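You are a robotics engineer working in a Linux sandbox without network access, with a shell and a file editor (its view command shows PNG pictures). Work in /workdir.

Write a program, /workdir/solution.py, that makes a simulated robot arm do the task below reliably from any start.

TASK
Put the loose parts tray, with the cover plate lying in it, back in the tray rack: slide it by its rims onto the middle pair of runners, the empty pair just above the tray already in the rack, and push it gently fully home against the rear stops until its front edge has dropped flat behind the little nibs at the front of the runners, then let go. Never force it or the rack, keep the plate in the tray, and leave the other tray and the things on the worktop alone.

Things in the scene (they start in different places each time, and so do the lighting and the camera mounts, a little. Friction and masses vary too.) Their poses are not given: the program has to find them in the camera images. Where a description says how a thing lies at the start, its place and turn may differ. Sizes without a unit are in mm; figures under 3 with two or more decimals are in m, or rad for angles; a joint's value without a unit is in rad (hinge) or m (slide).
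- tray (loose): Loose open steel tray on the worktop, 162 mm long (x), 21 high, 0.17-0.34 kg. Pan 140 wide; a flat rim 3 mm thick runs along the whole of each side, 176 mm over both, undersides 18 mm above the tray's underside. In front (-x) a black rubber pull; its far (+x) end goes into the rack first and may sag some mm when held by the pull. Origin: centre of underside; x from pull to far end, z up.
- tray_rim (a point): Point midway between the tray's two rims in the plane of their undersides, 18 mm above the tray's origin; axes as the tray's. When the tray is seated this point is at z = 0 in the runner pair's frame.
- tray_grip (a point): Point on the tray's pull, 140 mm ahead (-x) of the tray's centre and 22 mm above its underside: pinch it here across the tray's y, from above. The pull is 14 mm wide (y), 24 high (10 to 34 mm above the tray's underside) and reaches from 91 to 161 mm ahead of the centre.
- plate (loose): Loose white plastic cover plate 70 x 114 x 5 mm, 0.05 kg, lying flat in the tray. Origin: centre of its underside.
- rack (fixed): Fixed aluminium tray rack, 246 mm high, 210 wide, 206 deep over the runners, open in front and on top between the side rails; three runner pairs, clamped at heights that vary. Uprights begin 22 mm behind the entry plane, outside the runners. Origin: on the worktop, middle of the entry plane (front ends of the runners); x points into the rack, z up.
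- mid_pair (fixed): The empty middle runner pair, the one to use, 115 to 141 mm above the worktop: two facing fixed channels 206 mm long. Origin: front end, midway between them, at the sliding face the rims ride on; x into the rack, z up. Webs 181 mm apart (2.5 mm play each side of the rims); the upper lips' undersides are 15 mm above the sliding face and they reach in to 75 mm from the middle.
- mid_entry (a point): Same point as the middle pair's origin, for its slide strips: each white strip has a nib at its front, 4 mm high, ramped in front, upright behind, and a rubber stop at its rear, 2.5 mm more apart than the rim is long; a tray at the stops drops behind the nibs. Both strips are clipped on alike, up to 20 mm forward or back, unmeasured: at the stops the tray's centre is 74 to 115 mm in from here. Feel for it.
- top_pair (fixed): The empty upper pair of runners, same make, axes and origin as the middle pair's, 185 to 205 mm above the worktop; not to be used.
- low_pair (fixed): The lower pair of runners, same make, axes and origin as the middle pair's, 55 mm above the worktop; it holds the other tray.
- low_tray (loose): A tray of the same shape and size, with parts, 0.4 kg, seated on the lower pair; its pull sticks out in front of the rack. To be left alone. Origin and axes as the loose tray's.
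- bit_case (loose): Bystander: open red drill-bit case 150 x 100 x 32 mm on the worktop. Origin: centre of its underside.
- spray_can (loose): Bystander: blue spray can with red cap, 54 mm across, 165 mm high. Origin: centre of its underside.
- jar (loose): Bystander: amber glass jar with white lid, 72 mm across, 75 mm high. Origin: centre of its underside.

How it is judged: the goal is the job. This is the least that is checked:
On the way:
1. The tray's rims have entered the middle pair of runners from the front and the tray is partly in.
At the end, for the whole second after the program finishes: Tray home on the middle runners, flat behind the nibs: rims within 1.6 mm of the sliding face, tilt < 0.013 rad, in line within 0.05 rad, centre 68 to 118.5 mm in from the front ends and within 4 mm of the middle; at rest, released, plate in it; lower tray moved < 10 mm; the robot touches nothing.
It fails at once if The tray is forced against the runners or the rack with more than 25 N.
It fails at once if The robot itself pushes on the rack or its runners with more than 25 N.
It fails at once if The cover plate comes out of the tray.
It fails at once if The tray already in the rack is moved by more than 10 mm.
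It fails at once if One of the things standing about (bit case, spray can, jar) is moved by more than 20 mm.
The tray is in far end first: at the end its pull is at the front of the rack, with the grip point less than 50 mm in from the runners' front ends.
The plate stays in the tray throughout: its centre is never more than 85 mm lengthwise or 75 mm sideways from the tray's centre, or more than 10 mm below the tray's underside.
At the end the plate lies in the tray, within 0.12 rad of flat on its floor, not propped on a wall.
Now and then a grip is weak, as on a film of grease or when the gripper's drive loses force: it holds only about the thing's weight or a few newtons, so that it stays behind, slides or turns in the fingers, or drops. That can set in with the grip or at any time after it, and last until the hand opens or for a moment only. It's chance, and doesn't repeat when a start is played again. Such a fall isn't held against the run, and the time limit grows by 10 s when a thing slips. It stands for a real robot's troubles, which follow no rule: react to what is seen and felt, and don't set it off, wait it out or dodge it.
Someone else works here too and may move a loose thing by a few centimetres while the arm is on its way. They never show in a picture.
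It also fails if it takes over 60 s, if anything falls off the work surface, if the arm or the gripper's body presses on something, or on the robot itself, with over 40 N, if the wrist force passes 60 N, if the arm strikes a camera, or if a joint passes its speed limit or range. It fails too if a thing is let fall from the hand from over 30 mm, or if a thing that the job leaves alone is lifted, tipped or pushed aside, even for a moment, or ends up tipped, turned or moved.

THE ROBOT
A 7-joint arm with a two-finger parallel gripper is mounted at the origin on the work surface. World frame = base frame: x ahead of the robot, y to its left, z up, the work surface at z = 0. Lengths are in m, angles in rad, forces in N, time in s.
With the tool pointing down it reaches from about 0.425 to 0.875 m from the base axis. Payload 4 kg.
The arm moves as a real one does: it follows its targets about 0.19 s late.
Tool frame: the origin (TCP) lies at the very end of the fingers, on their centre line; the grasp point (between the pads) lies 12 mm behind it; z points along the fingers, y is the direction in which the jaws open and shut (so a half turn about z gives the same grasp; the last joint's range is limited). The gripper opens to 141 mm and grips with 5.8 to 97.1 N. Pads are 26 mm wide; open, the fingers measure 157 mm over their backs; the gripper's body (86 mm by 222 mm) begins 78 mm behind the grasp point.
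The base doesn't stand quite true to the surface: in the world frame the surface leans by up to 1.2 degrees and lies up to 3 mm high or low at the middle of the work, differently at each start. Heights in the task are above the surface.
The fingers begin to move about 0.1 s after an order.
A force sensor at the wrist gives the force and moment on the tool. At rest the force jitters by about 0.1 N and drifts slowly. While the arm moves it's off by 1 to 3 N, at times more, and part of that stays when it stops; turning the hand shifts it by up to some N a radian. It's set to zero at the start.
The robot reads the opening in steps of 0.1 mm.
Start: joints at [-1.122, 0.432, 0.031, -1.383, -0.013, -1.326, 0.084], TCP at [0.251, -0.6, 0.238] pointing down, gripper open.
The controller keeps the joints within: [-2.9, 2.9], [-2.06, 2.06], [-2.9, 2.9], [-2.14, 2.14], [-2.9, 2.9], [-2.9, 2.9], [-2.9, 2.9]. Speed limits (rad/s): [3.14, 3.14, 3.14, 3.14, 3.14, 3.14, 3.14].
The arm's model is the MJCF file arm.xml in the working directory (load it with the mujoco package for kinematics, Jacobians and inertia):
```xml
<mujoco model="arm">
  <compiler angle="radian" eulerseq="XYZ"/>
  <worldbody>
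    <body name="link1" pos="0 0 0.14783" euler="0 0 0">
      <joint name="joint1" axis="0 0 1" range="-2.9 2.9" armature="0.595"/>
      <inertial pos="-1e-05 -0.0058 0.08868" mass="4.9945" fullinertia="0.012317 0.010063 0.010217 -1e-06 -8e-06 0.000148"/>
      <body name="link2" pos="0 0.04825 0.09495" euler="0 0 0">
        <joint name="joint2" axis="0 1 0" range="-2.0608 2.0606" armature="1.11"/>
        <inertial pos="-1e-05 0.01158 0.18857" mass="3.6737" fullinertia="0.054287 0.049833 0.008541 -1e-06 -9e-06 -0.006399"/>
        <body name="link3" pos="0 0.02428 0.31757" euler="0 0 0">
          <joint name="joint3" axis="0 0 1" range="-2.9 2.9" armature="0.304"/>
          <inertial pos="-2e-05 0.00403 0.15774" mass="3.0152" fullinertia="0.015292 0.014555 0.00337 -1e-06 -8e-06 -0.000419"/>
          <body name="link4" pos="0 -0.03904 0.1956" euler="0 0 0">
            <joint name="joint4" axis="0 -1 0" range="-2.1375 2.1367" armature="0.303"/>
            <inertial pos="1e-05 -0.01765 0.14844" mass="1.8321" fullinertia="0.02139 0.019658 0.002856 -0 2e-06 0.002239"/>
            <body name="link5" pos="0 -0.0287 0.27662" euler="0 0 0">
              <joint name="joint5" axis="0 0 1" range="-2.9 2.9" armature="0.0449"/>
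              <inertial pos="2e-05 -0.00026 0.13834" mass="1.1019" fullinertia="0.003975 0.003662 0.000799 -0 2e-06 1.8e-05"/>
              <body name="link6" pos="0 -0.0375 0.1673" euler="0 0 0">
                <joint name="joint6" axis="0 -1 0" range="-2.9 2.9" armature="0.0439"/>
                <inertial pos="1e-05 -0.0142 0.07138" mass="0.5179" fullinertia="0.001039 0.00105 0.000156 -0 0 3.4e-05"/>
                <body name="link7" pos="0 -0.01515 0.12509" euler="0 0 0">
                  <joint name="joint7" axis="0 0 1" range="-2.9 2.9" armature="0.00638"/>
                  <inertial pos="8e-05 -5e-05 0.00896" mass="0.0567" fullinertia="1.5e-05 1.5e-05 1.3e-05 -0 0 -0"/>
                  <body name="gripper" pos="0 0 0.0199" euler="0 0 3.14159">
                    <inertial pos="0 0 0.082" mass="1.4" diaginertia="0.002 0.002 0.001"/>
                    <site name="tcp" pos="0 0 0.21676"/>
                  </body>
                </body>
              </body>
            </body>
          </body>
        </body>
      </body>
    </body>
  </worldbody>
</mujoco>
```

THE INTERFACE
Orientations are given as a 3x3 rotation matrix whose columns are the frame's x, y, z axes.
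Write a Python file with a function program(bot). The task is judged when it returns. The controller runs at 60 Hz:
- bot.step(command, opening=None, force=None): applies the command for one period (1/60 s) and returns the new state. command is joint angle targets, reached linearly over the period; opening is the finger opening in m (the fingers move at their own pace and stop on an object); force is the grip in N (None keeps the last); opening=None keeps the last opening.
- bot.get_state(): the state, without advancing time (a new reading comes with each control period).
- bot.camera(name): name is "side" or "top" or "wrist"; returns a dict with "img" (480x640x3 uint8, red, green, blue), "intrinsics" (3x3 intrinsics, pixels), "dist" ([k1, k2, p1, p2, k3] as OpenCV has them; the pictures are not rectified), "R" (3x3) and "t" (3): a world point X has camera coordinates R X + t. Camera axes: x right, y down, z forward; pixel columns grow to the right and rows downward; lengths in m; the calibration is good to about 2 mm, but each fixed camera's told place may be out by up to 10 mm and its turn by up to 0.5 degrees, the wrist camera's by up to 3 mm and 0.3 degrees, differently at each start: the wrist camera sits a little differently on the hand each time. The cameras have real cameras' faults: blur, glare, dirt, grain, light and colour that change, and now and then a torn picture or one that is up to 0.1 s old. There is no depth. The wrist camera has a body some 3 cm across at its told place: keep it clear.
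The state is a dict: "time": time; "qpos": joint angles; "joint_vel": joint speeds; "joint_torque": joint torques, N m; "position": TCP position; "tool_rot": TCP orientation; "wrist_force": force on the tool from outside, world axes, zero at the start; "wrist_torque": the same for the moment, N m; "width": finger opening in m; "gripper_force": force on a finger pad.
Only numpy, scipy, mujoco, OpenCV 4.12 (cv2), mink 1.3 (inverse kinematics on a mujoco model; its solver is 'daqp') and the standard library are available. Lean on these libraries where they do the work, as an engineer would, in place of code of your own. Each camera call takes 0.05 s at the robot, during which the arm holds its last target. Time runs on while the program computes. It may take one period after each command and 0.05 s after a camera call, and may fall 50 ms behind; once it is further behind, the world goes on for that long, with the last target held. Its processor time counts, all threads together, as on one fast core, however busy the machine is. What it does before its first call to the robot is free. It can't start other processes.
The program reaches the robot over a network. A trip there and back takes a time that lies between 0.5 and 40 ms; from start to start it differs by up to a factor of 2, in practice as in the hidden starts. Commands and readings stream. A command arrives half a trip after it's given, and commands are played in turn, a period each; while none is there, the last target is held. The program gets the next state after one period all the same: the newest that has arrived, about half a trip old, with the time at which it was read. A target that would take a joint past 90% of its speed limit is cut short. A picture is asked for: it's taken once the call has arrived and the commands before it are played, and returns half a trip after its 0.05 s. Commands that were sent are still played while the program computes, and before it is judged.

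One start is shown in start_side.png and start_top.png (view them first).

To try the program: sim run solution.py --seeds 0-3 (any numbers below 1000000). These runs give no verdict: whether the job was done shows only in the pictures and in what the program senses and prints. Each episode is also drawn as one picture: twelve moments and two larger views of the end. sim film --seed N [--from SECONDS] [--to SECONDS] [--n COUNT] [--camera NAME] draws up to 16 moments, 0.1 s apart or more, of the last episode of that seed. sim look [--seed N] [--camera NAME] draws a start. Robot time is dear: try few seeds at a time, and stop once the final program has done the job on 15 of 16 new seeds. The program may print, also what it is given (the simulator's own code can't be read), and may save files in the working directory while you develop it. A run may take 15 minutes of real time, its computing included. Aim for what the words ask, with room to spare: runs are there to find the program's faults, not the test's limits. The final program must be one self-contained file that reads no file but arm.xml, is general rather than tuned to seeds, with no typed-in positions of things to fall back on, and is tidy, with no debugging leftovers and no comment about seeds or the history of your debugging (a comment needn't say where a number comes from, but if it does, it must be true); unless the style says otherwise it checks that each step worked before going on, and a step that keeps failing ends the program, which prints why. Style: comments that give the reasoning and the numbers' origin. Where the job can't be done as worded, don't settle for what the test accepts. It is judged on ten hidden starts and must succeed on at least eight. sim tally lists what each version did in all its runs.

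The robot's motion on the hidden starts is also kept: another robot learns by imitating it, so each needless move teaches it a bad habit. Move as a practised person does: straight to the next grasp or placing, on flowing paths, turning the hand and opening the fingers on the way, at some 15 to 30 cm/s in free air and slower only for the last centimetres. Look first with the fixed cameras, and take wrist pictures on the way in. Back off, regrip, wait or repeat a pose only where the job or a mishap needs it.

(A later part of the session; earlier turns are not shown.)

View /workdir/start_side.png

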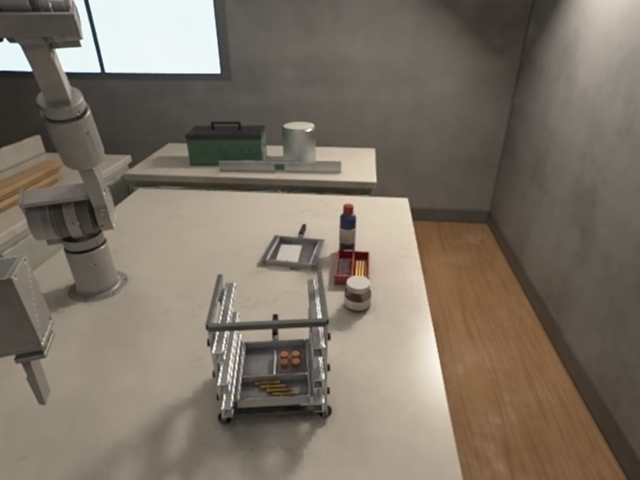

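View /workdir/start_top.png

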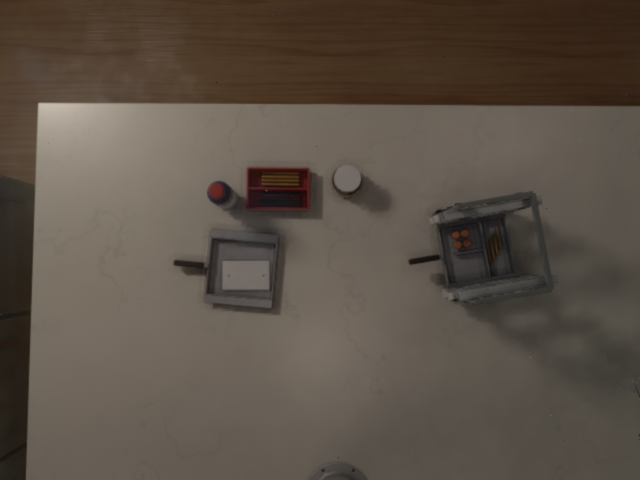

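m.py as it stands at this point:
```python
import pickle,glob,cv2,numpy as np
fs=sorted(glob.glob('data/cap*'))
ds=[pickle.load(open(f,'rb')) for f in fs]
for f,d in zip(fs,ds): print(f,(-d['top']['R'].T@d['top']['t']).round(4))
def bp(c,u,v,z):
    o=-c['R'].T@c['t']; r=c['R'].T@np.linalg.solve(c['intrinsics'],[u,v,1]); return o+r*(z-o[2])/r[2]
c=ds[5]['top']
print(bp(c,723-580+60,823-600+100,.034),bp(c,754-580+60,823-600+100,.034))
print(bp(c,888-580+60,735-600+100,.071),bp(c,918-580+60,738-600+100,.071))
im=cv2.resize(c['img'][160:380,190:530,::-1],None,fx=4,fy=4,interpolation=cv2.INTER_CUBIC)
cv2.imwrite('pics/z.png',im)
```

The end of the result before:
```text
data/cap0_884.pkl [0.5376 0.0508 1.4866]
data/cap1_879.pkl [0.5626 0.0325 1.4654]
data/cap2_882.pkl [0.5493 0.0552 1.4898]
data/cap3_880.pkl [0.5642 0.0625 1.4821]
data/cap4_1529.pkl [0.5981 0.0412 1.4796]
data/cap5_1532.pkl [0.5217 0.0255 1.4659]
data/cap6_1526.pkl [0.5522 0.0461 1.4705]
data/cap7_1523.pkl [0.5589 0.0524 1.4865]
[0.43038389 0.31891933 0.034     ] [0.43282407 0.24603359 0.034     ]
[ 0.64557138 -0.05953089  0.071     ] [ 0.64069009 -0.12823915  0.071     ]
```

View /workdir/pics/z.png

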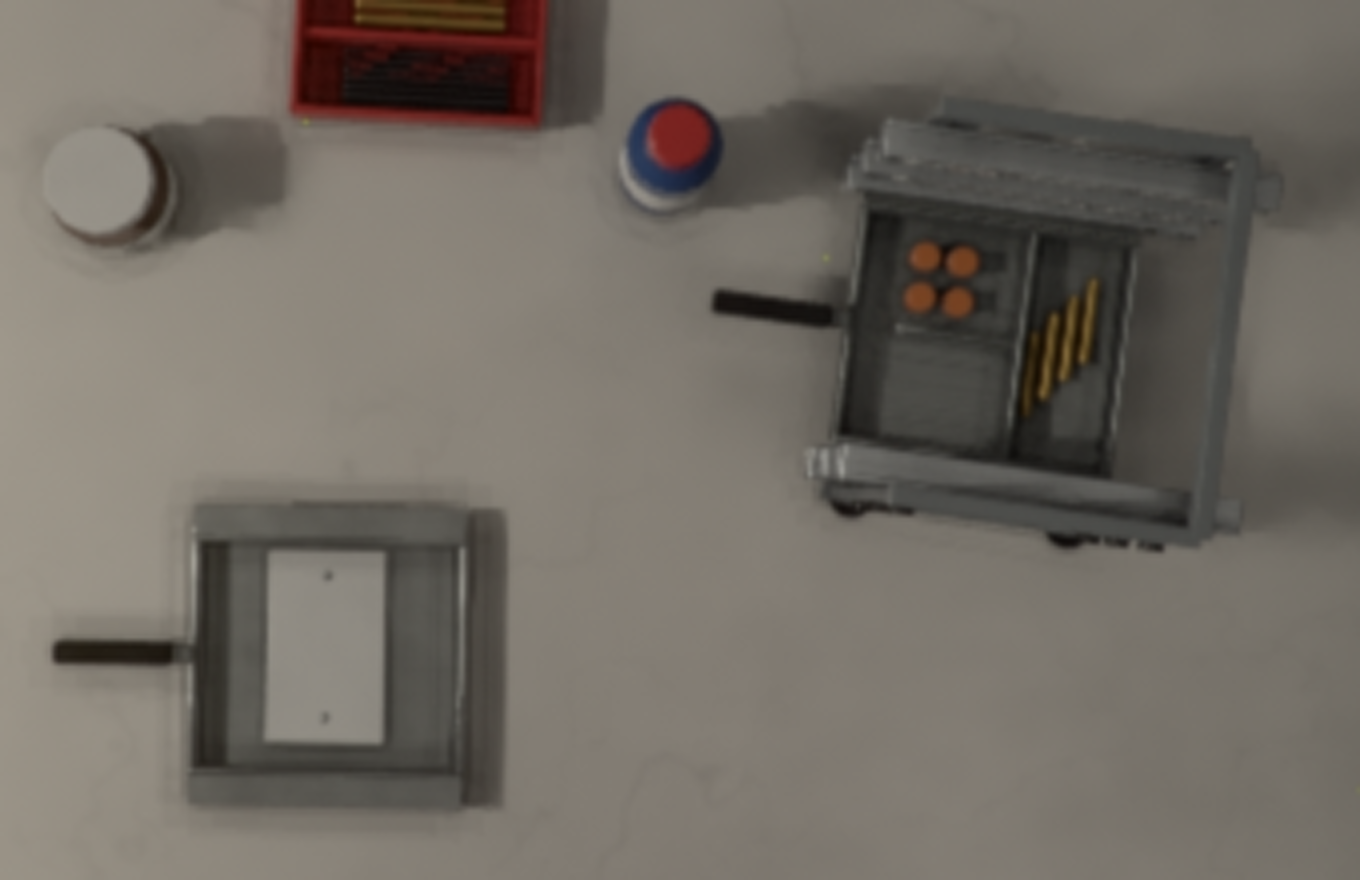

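```bash
cd /workdir; cat > survey.py <<'E'
import pickle, numpy as np, mujoco, mink
from scipy.spatial.transform import Rotation as Ro, Slerp
M=mujoco.MjModel.from_xml_path('arm.xml'); cfg=mink.Configuration(M)
task=mink.FrameTask('tcp','site',1.,0.5); post=mink.PostureTask(M,1e-3)
def ik(p,R):
    task.set_target(mink.SE3.from_rotation_and_translation(mink.SO3.from_matrix(R),p))
    q=cfg.q.copy(); q[2]*=0.9; post.set_target(q)
    for i in range(3): cfg.integrate_inplace(mink.solve_ik(cfg,[task,post],1.,'daqp',damping=1e-8),1.)
    return cfg.q.copy()
def hand(yaw,tilt,roll=0): return Ro.from_euler('ZYX',[yaw,-tilt,np.pi+roll]).as_matrix()
def program(bot):
    s=bot.get_state(); cfg.update(s['qpos']); cur=[s['position'],s['tool_rot']]; out=[];log=[]
    def step(q,**k):
        s=bot.step(q,**k); log.append((q,s)); return s
    def go(p,R,T,**k):
        sl=Slerp([0,1],Ro.from_matrix([cur[1],R])); n=int(T*60)
        for i in range(1,n+1):
            u=i/n;u=u**3*(10-15*u+6*u*u)
            step(ik(cur[0]+u*(p-cur[0]),sl(u).as_matrix()),**k)
        cur[:]=p,R
    def snap(n=30):
        for i in range(n): s=step(cfg.q.copy())
        out.append((bot.camera('wrist'),s)); print(len(out)-1,s['qpos'].round(2),(s['position']-cur[0]).round(4),Ro.from_matrix(s['tool_rot']@cur[1].T).as_rotvec().round(4),s['wrist_force'].round(2),s['wrist_torque'].round(3),s['width'],s['gripper_force'])
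    fixed=[bot.camera('top'),bot.camera('side')]
    d=np.radians; ry=d(-94); Rr=Ro.from_euler('z',ry).as_matrix(); o=np.array([.641,-.126,0])
    go(np.array([.35,-.5,.33]),cur[1],1)
    for p,y,t,r in [((.05,0,.33),0,0,0),((-.05,0,.27),0,20,0),((-.12,0,.22),0,30,0),((-.10,0,.2),0,50,0),((-.10,-.08,.22),35,45,0),((-.12,-.05,.13),15,65,0),((-.26,0,.125),0,30,0)]:
        go(o+Rr@np.array(p),hand(ry+d(y),d(t)),1.5); snap()
    ty=d(-88); Rt=Ro.from_euler('z',ty).as_matrix(); g=np.array([.431,.298,.022]); H=hand(ty,d(25))
    go(g+[0,0,.15],H,1.5,opening=.05); snap()
    go(g+[0,0,.06],H,1); snap()
    go(g+H[:,2]*.008,H,1); snap()
    for i in range(40): step(cfg.q.copy(),opening=0,force=90)
    snap(5)
    go(cur[0]+[0,0,.11],H,1.2); snap(); snap(60)
    go(o+Rr@np.array([-.28,0,.13]),hand(ry,d(25)),1.5); snap()
    pickle.dump((fixed,out,log),open('/workdir/data/survey.pkl','wb'))
E
sim run survey.py --seeds 7; cat > m.py <<'E'
import pickle,cv2,numpy as np
f,out,log=pickle.load(open('data/survey.pkl','rb'))
ims=[c['img'][...,::-1] for c,s in out]
for i,im in enumerate(ims): cv2.imwrite(f'pics/s{i}.png',cv2.resize(im[:340],None,fx=2.5,fy=2.5,interpolation=cv2.INTER_CUBIC))
ims=[i[:340] for i in ims]+[ims[0][:340]*0]
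cv2.imwrite('pics/z.png',np.vstack([np.hstack(ims[i:i+3]) for i in range(0,15,3)]))
E
python m.py
```

View /workdir/pics/z.png

```text
seed 7: ran (27.61 s)
  peaks (forces smoothed over 0.04 s; joint_speed as a share of its limit): {'wrist_N': 4.68, 'joint_speed': 0.46}
  printed:
    0 [-0.21  0.43  0.02 -1.18 -0.01 -1.53  1.45] [-0.0002 -0.0007  0.0003] [-0.0004 -0.0006 -0.0008] [-0.36 -0.89  0.08] [-0.024  0.068  0.001] 0.140452 0.0
    1 [ 0.14  0.44 -0.01 -1.39 -0.34 -1.4   1.85] [-0.     -0.0004  0.0001] [-0.     -0.0002 -0.0006] [-0.34 -0.49  0.13] [ 0.441  0.019 -0.002] 0.140452 0.0
    2 [ 0.32  0.54 -0.   -1.43 -0.49 -1.41  2.1 ] [ 0.     -0.0003  0.0001] [-0.     -0.0002 -0.0005] [-0.27 -0.25  0.31] [0.674 0.007 0.012] 0.140452 0.0
    3 [ 0.41  0.67 -0.01 -1.47 -0.75 -1.51  2.29] [0.     0.0002 0.0002] [-0.0001 -0.0002  0.0003] [-0.45 -0.02 -0.69] [ 1.049 -0.01   0.021] 0.140452 0.0
    4 [ 0.48  0.24 -0.   -2.07 -0.96 -1.04  2.11] [ 0.0001  0.0003 -0.0001] [-0.0001  0.0002  0.0004] [-0.57  0.14 -0.36] [0.834 0.559 0.023] 0.140452 0.0
    5 [ 0.58  0.73 -0.01 -1.83 -1.02 -1.4   2.59] [0.0001 0.0001 0.0004] [-0.0003 -0.0006  0.0005] [-0.65 -0.07 -0.33] [1.234 0.307 0.02 ] 0.140452 0.0
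    6 [ 0.48  0.71  0.03 -1.35 -0.46 -1.4   2.3 ] [-0.0003 -0.      0.    ] [-0.0003  0.0007  0.0003] [-0.59 -0.47 -0.18] [ 0.676  0.005 -0.009] 0.140452 0.0
    7 [ 0.88  0.45  0.01 -1.63 -0.29 -1.4   2.53] [ 0.0004 -0.0003 -0.0001] [-0.     -0.0002 -0.0009] [-0.35 -0.34 -0.31] [0.569 0.057 0.002] 0.050024 0.0
    8 [ 0.89  0.55 -0.   -1.72 -0.3  -1.23  2.57] [0.0001 0.0001 0.0002] [ 0.0002 -0.0002 -0.    ] [-0.44 -0.36 -0.18] [0.566 0.07  0.006] 0.050024 0.0
    9 [ 0.88  0.63 -0.   -1.76 -0.32 -1.1   2.61] [ 0.0002 -0.0002  0.0002] [-0.     -0.0004 -0.0005] [-0.54 -0.05 -0.27] [0.577 0.067 0.009] 0.050024 0.0
    10 [ 0.88  0.63 -0.   -1.76 -0.32 -1.1   2.62] [ 0.0004 -0.0003  0.0001] [-0.0003 -0.0011 -0.0011] [-1.13 -0.67  0.98] [ 0.435 -0.121 -0.106] 0.013616 89.91040349006653
    11 [ 0.88  0.49  0.   -1.69 -0.29 -1.31  2.55] [-0.0001 -0.     -0.0003] [-0.      0.0005  0.    ] [-0.6  -0.2  -3.63] [1.346 0.085 0.011] 0.013616 89.896320104599
    12 [ 0.88  0.49  0.   -1.69 -0.29 -1.31  2.55] [-0.0002  0.0003 -0.0001] [0.0002 0.0003 0.0006] [-0.27 -0.5  -4.16] [1.341 0.092 0.018] 0.013616 89.89631652832031
    13 [ 0.5   0.7  -0.   -1.33 -0.37 -1.37  2.25] [-0.0012  0.005  -0.0001] [0.0009 0.0002 0.0068] [-1.05  0.88 -3.98] [ 1.508  0.029 -0.085] 0.013616 89.8860776424408
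seed 7 drawn, picture: /workdir/pics/film_9_7.png
1 run
```

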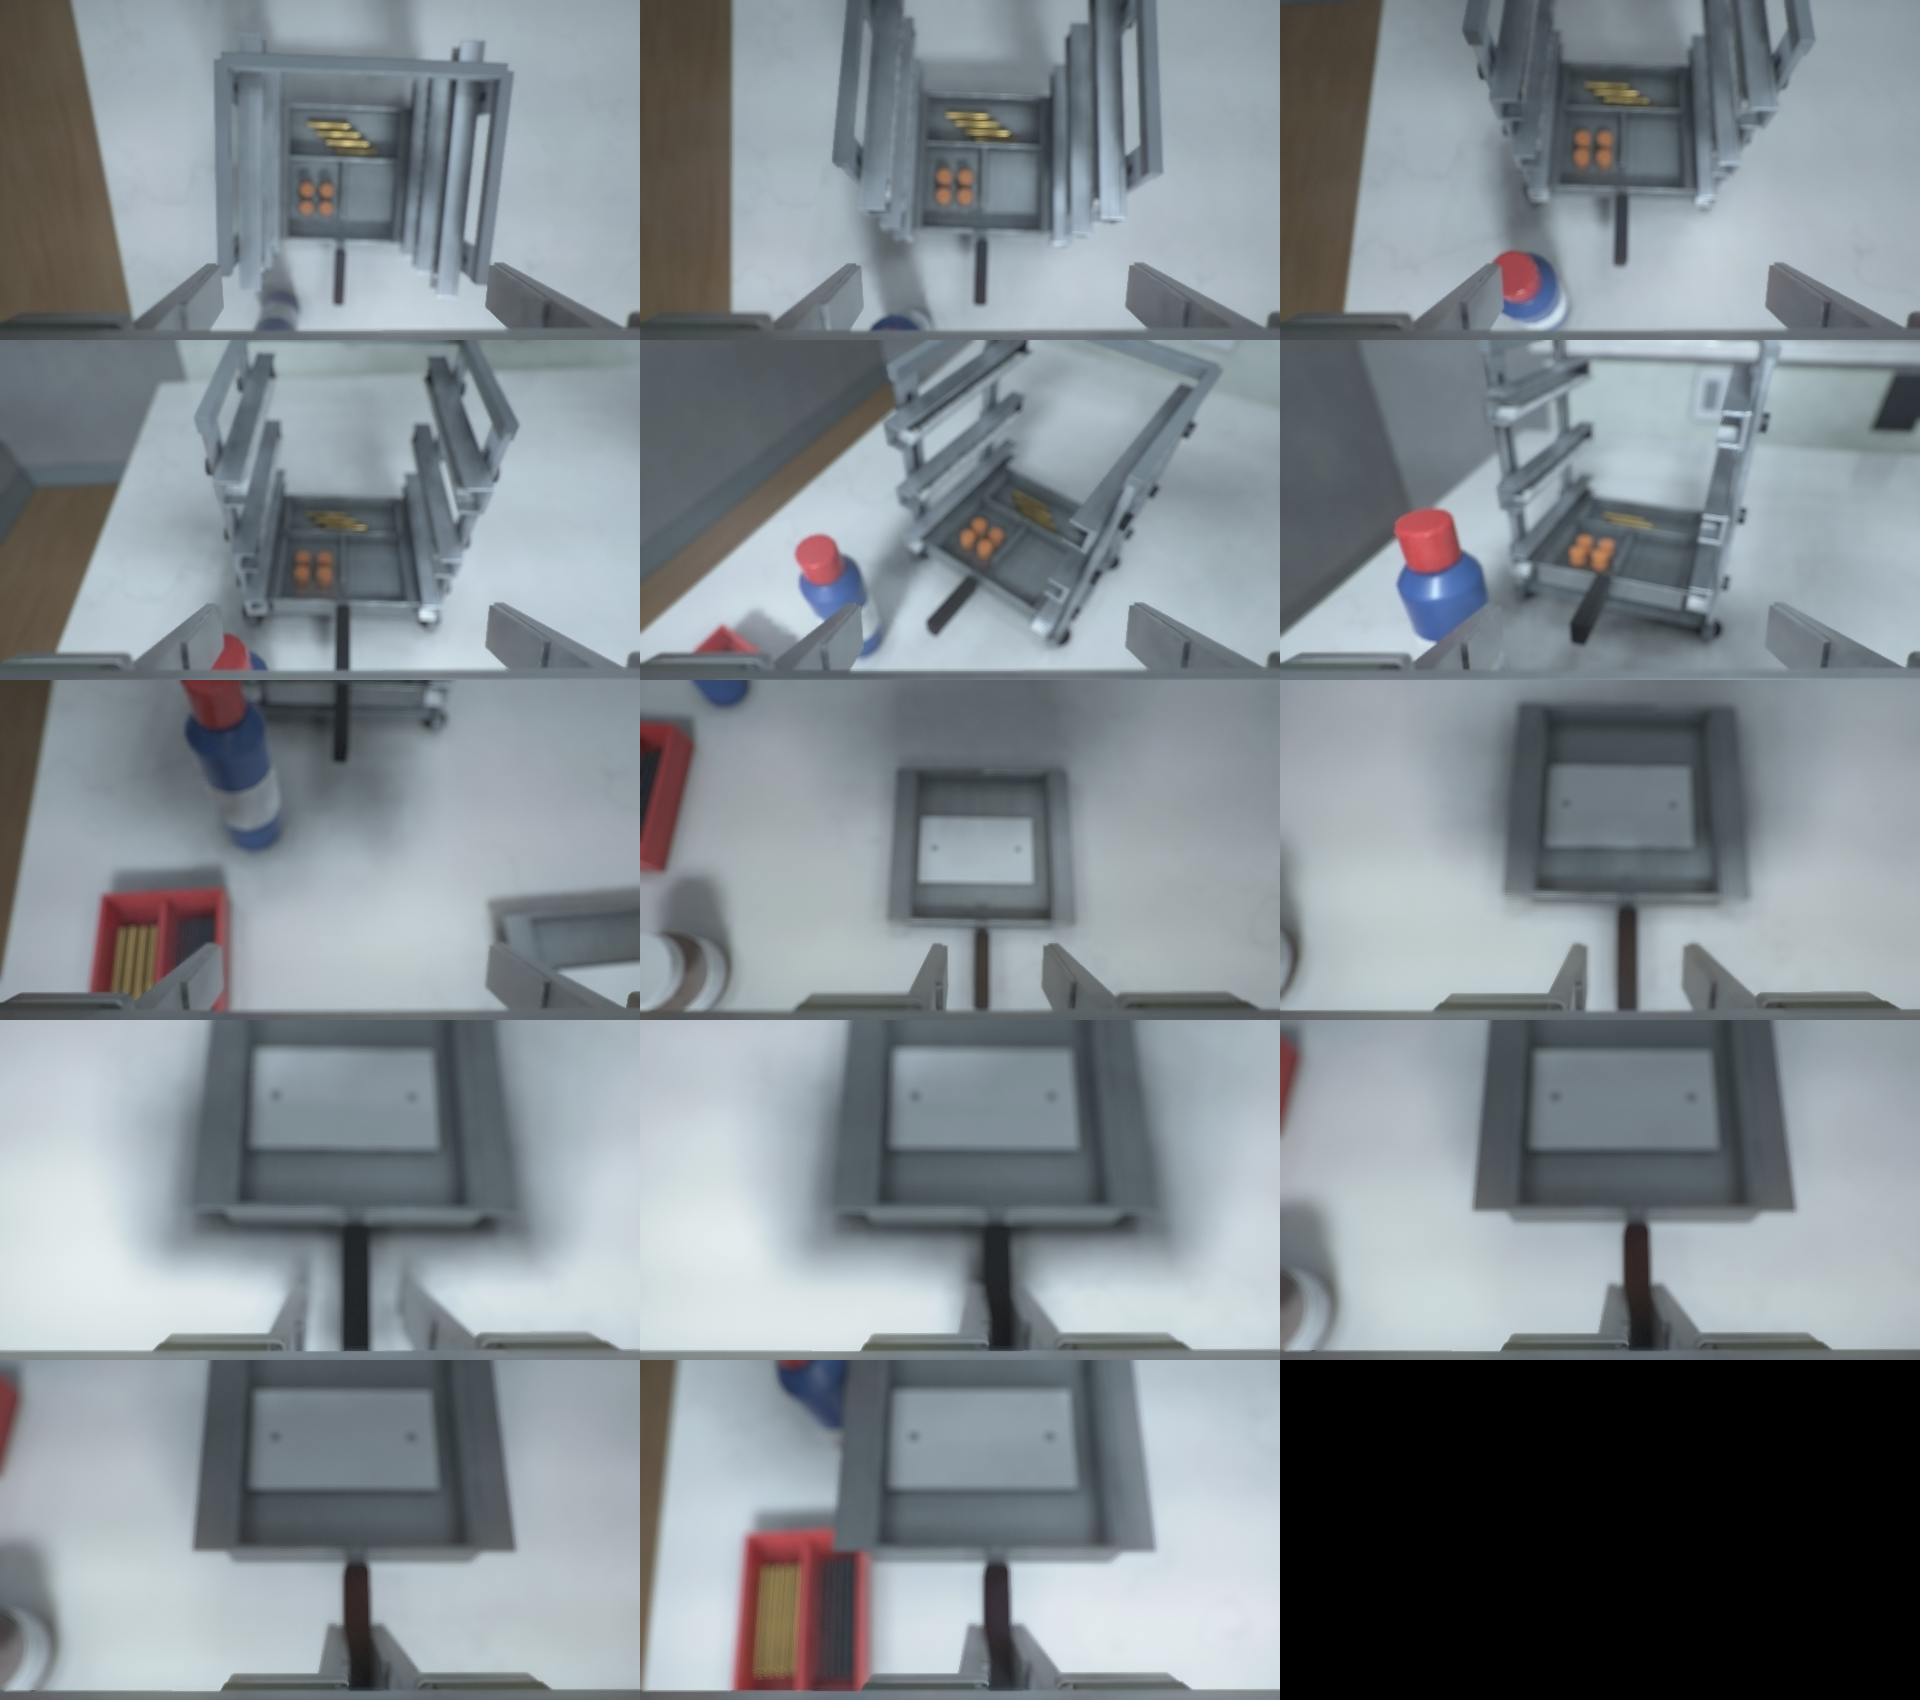

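View /workdir/pics/film_9_7.png

```bash
cd /workdir; cat > m.py <<'E'
import pickle,cv2,numpy as np
f,out,log=pickle.load(open('data/survey.pkl','rb'))
ims=[c['img'][...,::-1] for c,s in out]
for i,x in zip(range(6),[180,160,160,170,230,170]): cv2.imwrite(f'pics/s{i}.png',cv2.resize(ims[i][:320,x:x+380],None,fx=4,fy=4,interpolation=cv2.INTER_CUBIC))
E
python m.py
```

View /workdir/pics/s3.png

View /workdir/pics/s4.png

View /workdir/pics/s5.png

View /workdir/pics/s0.png

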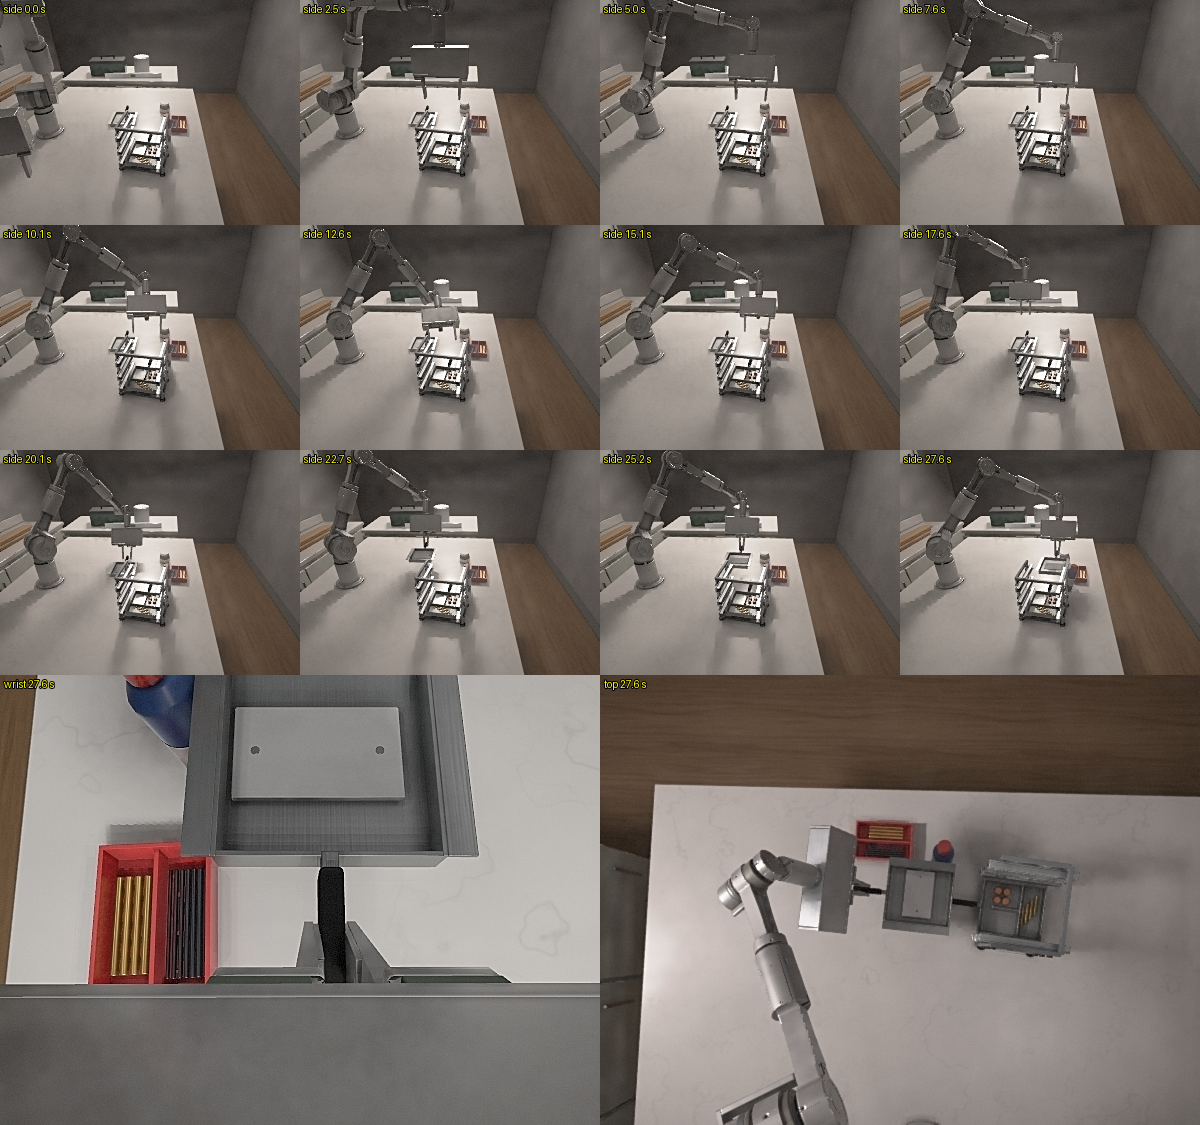

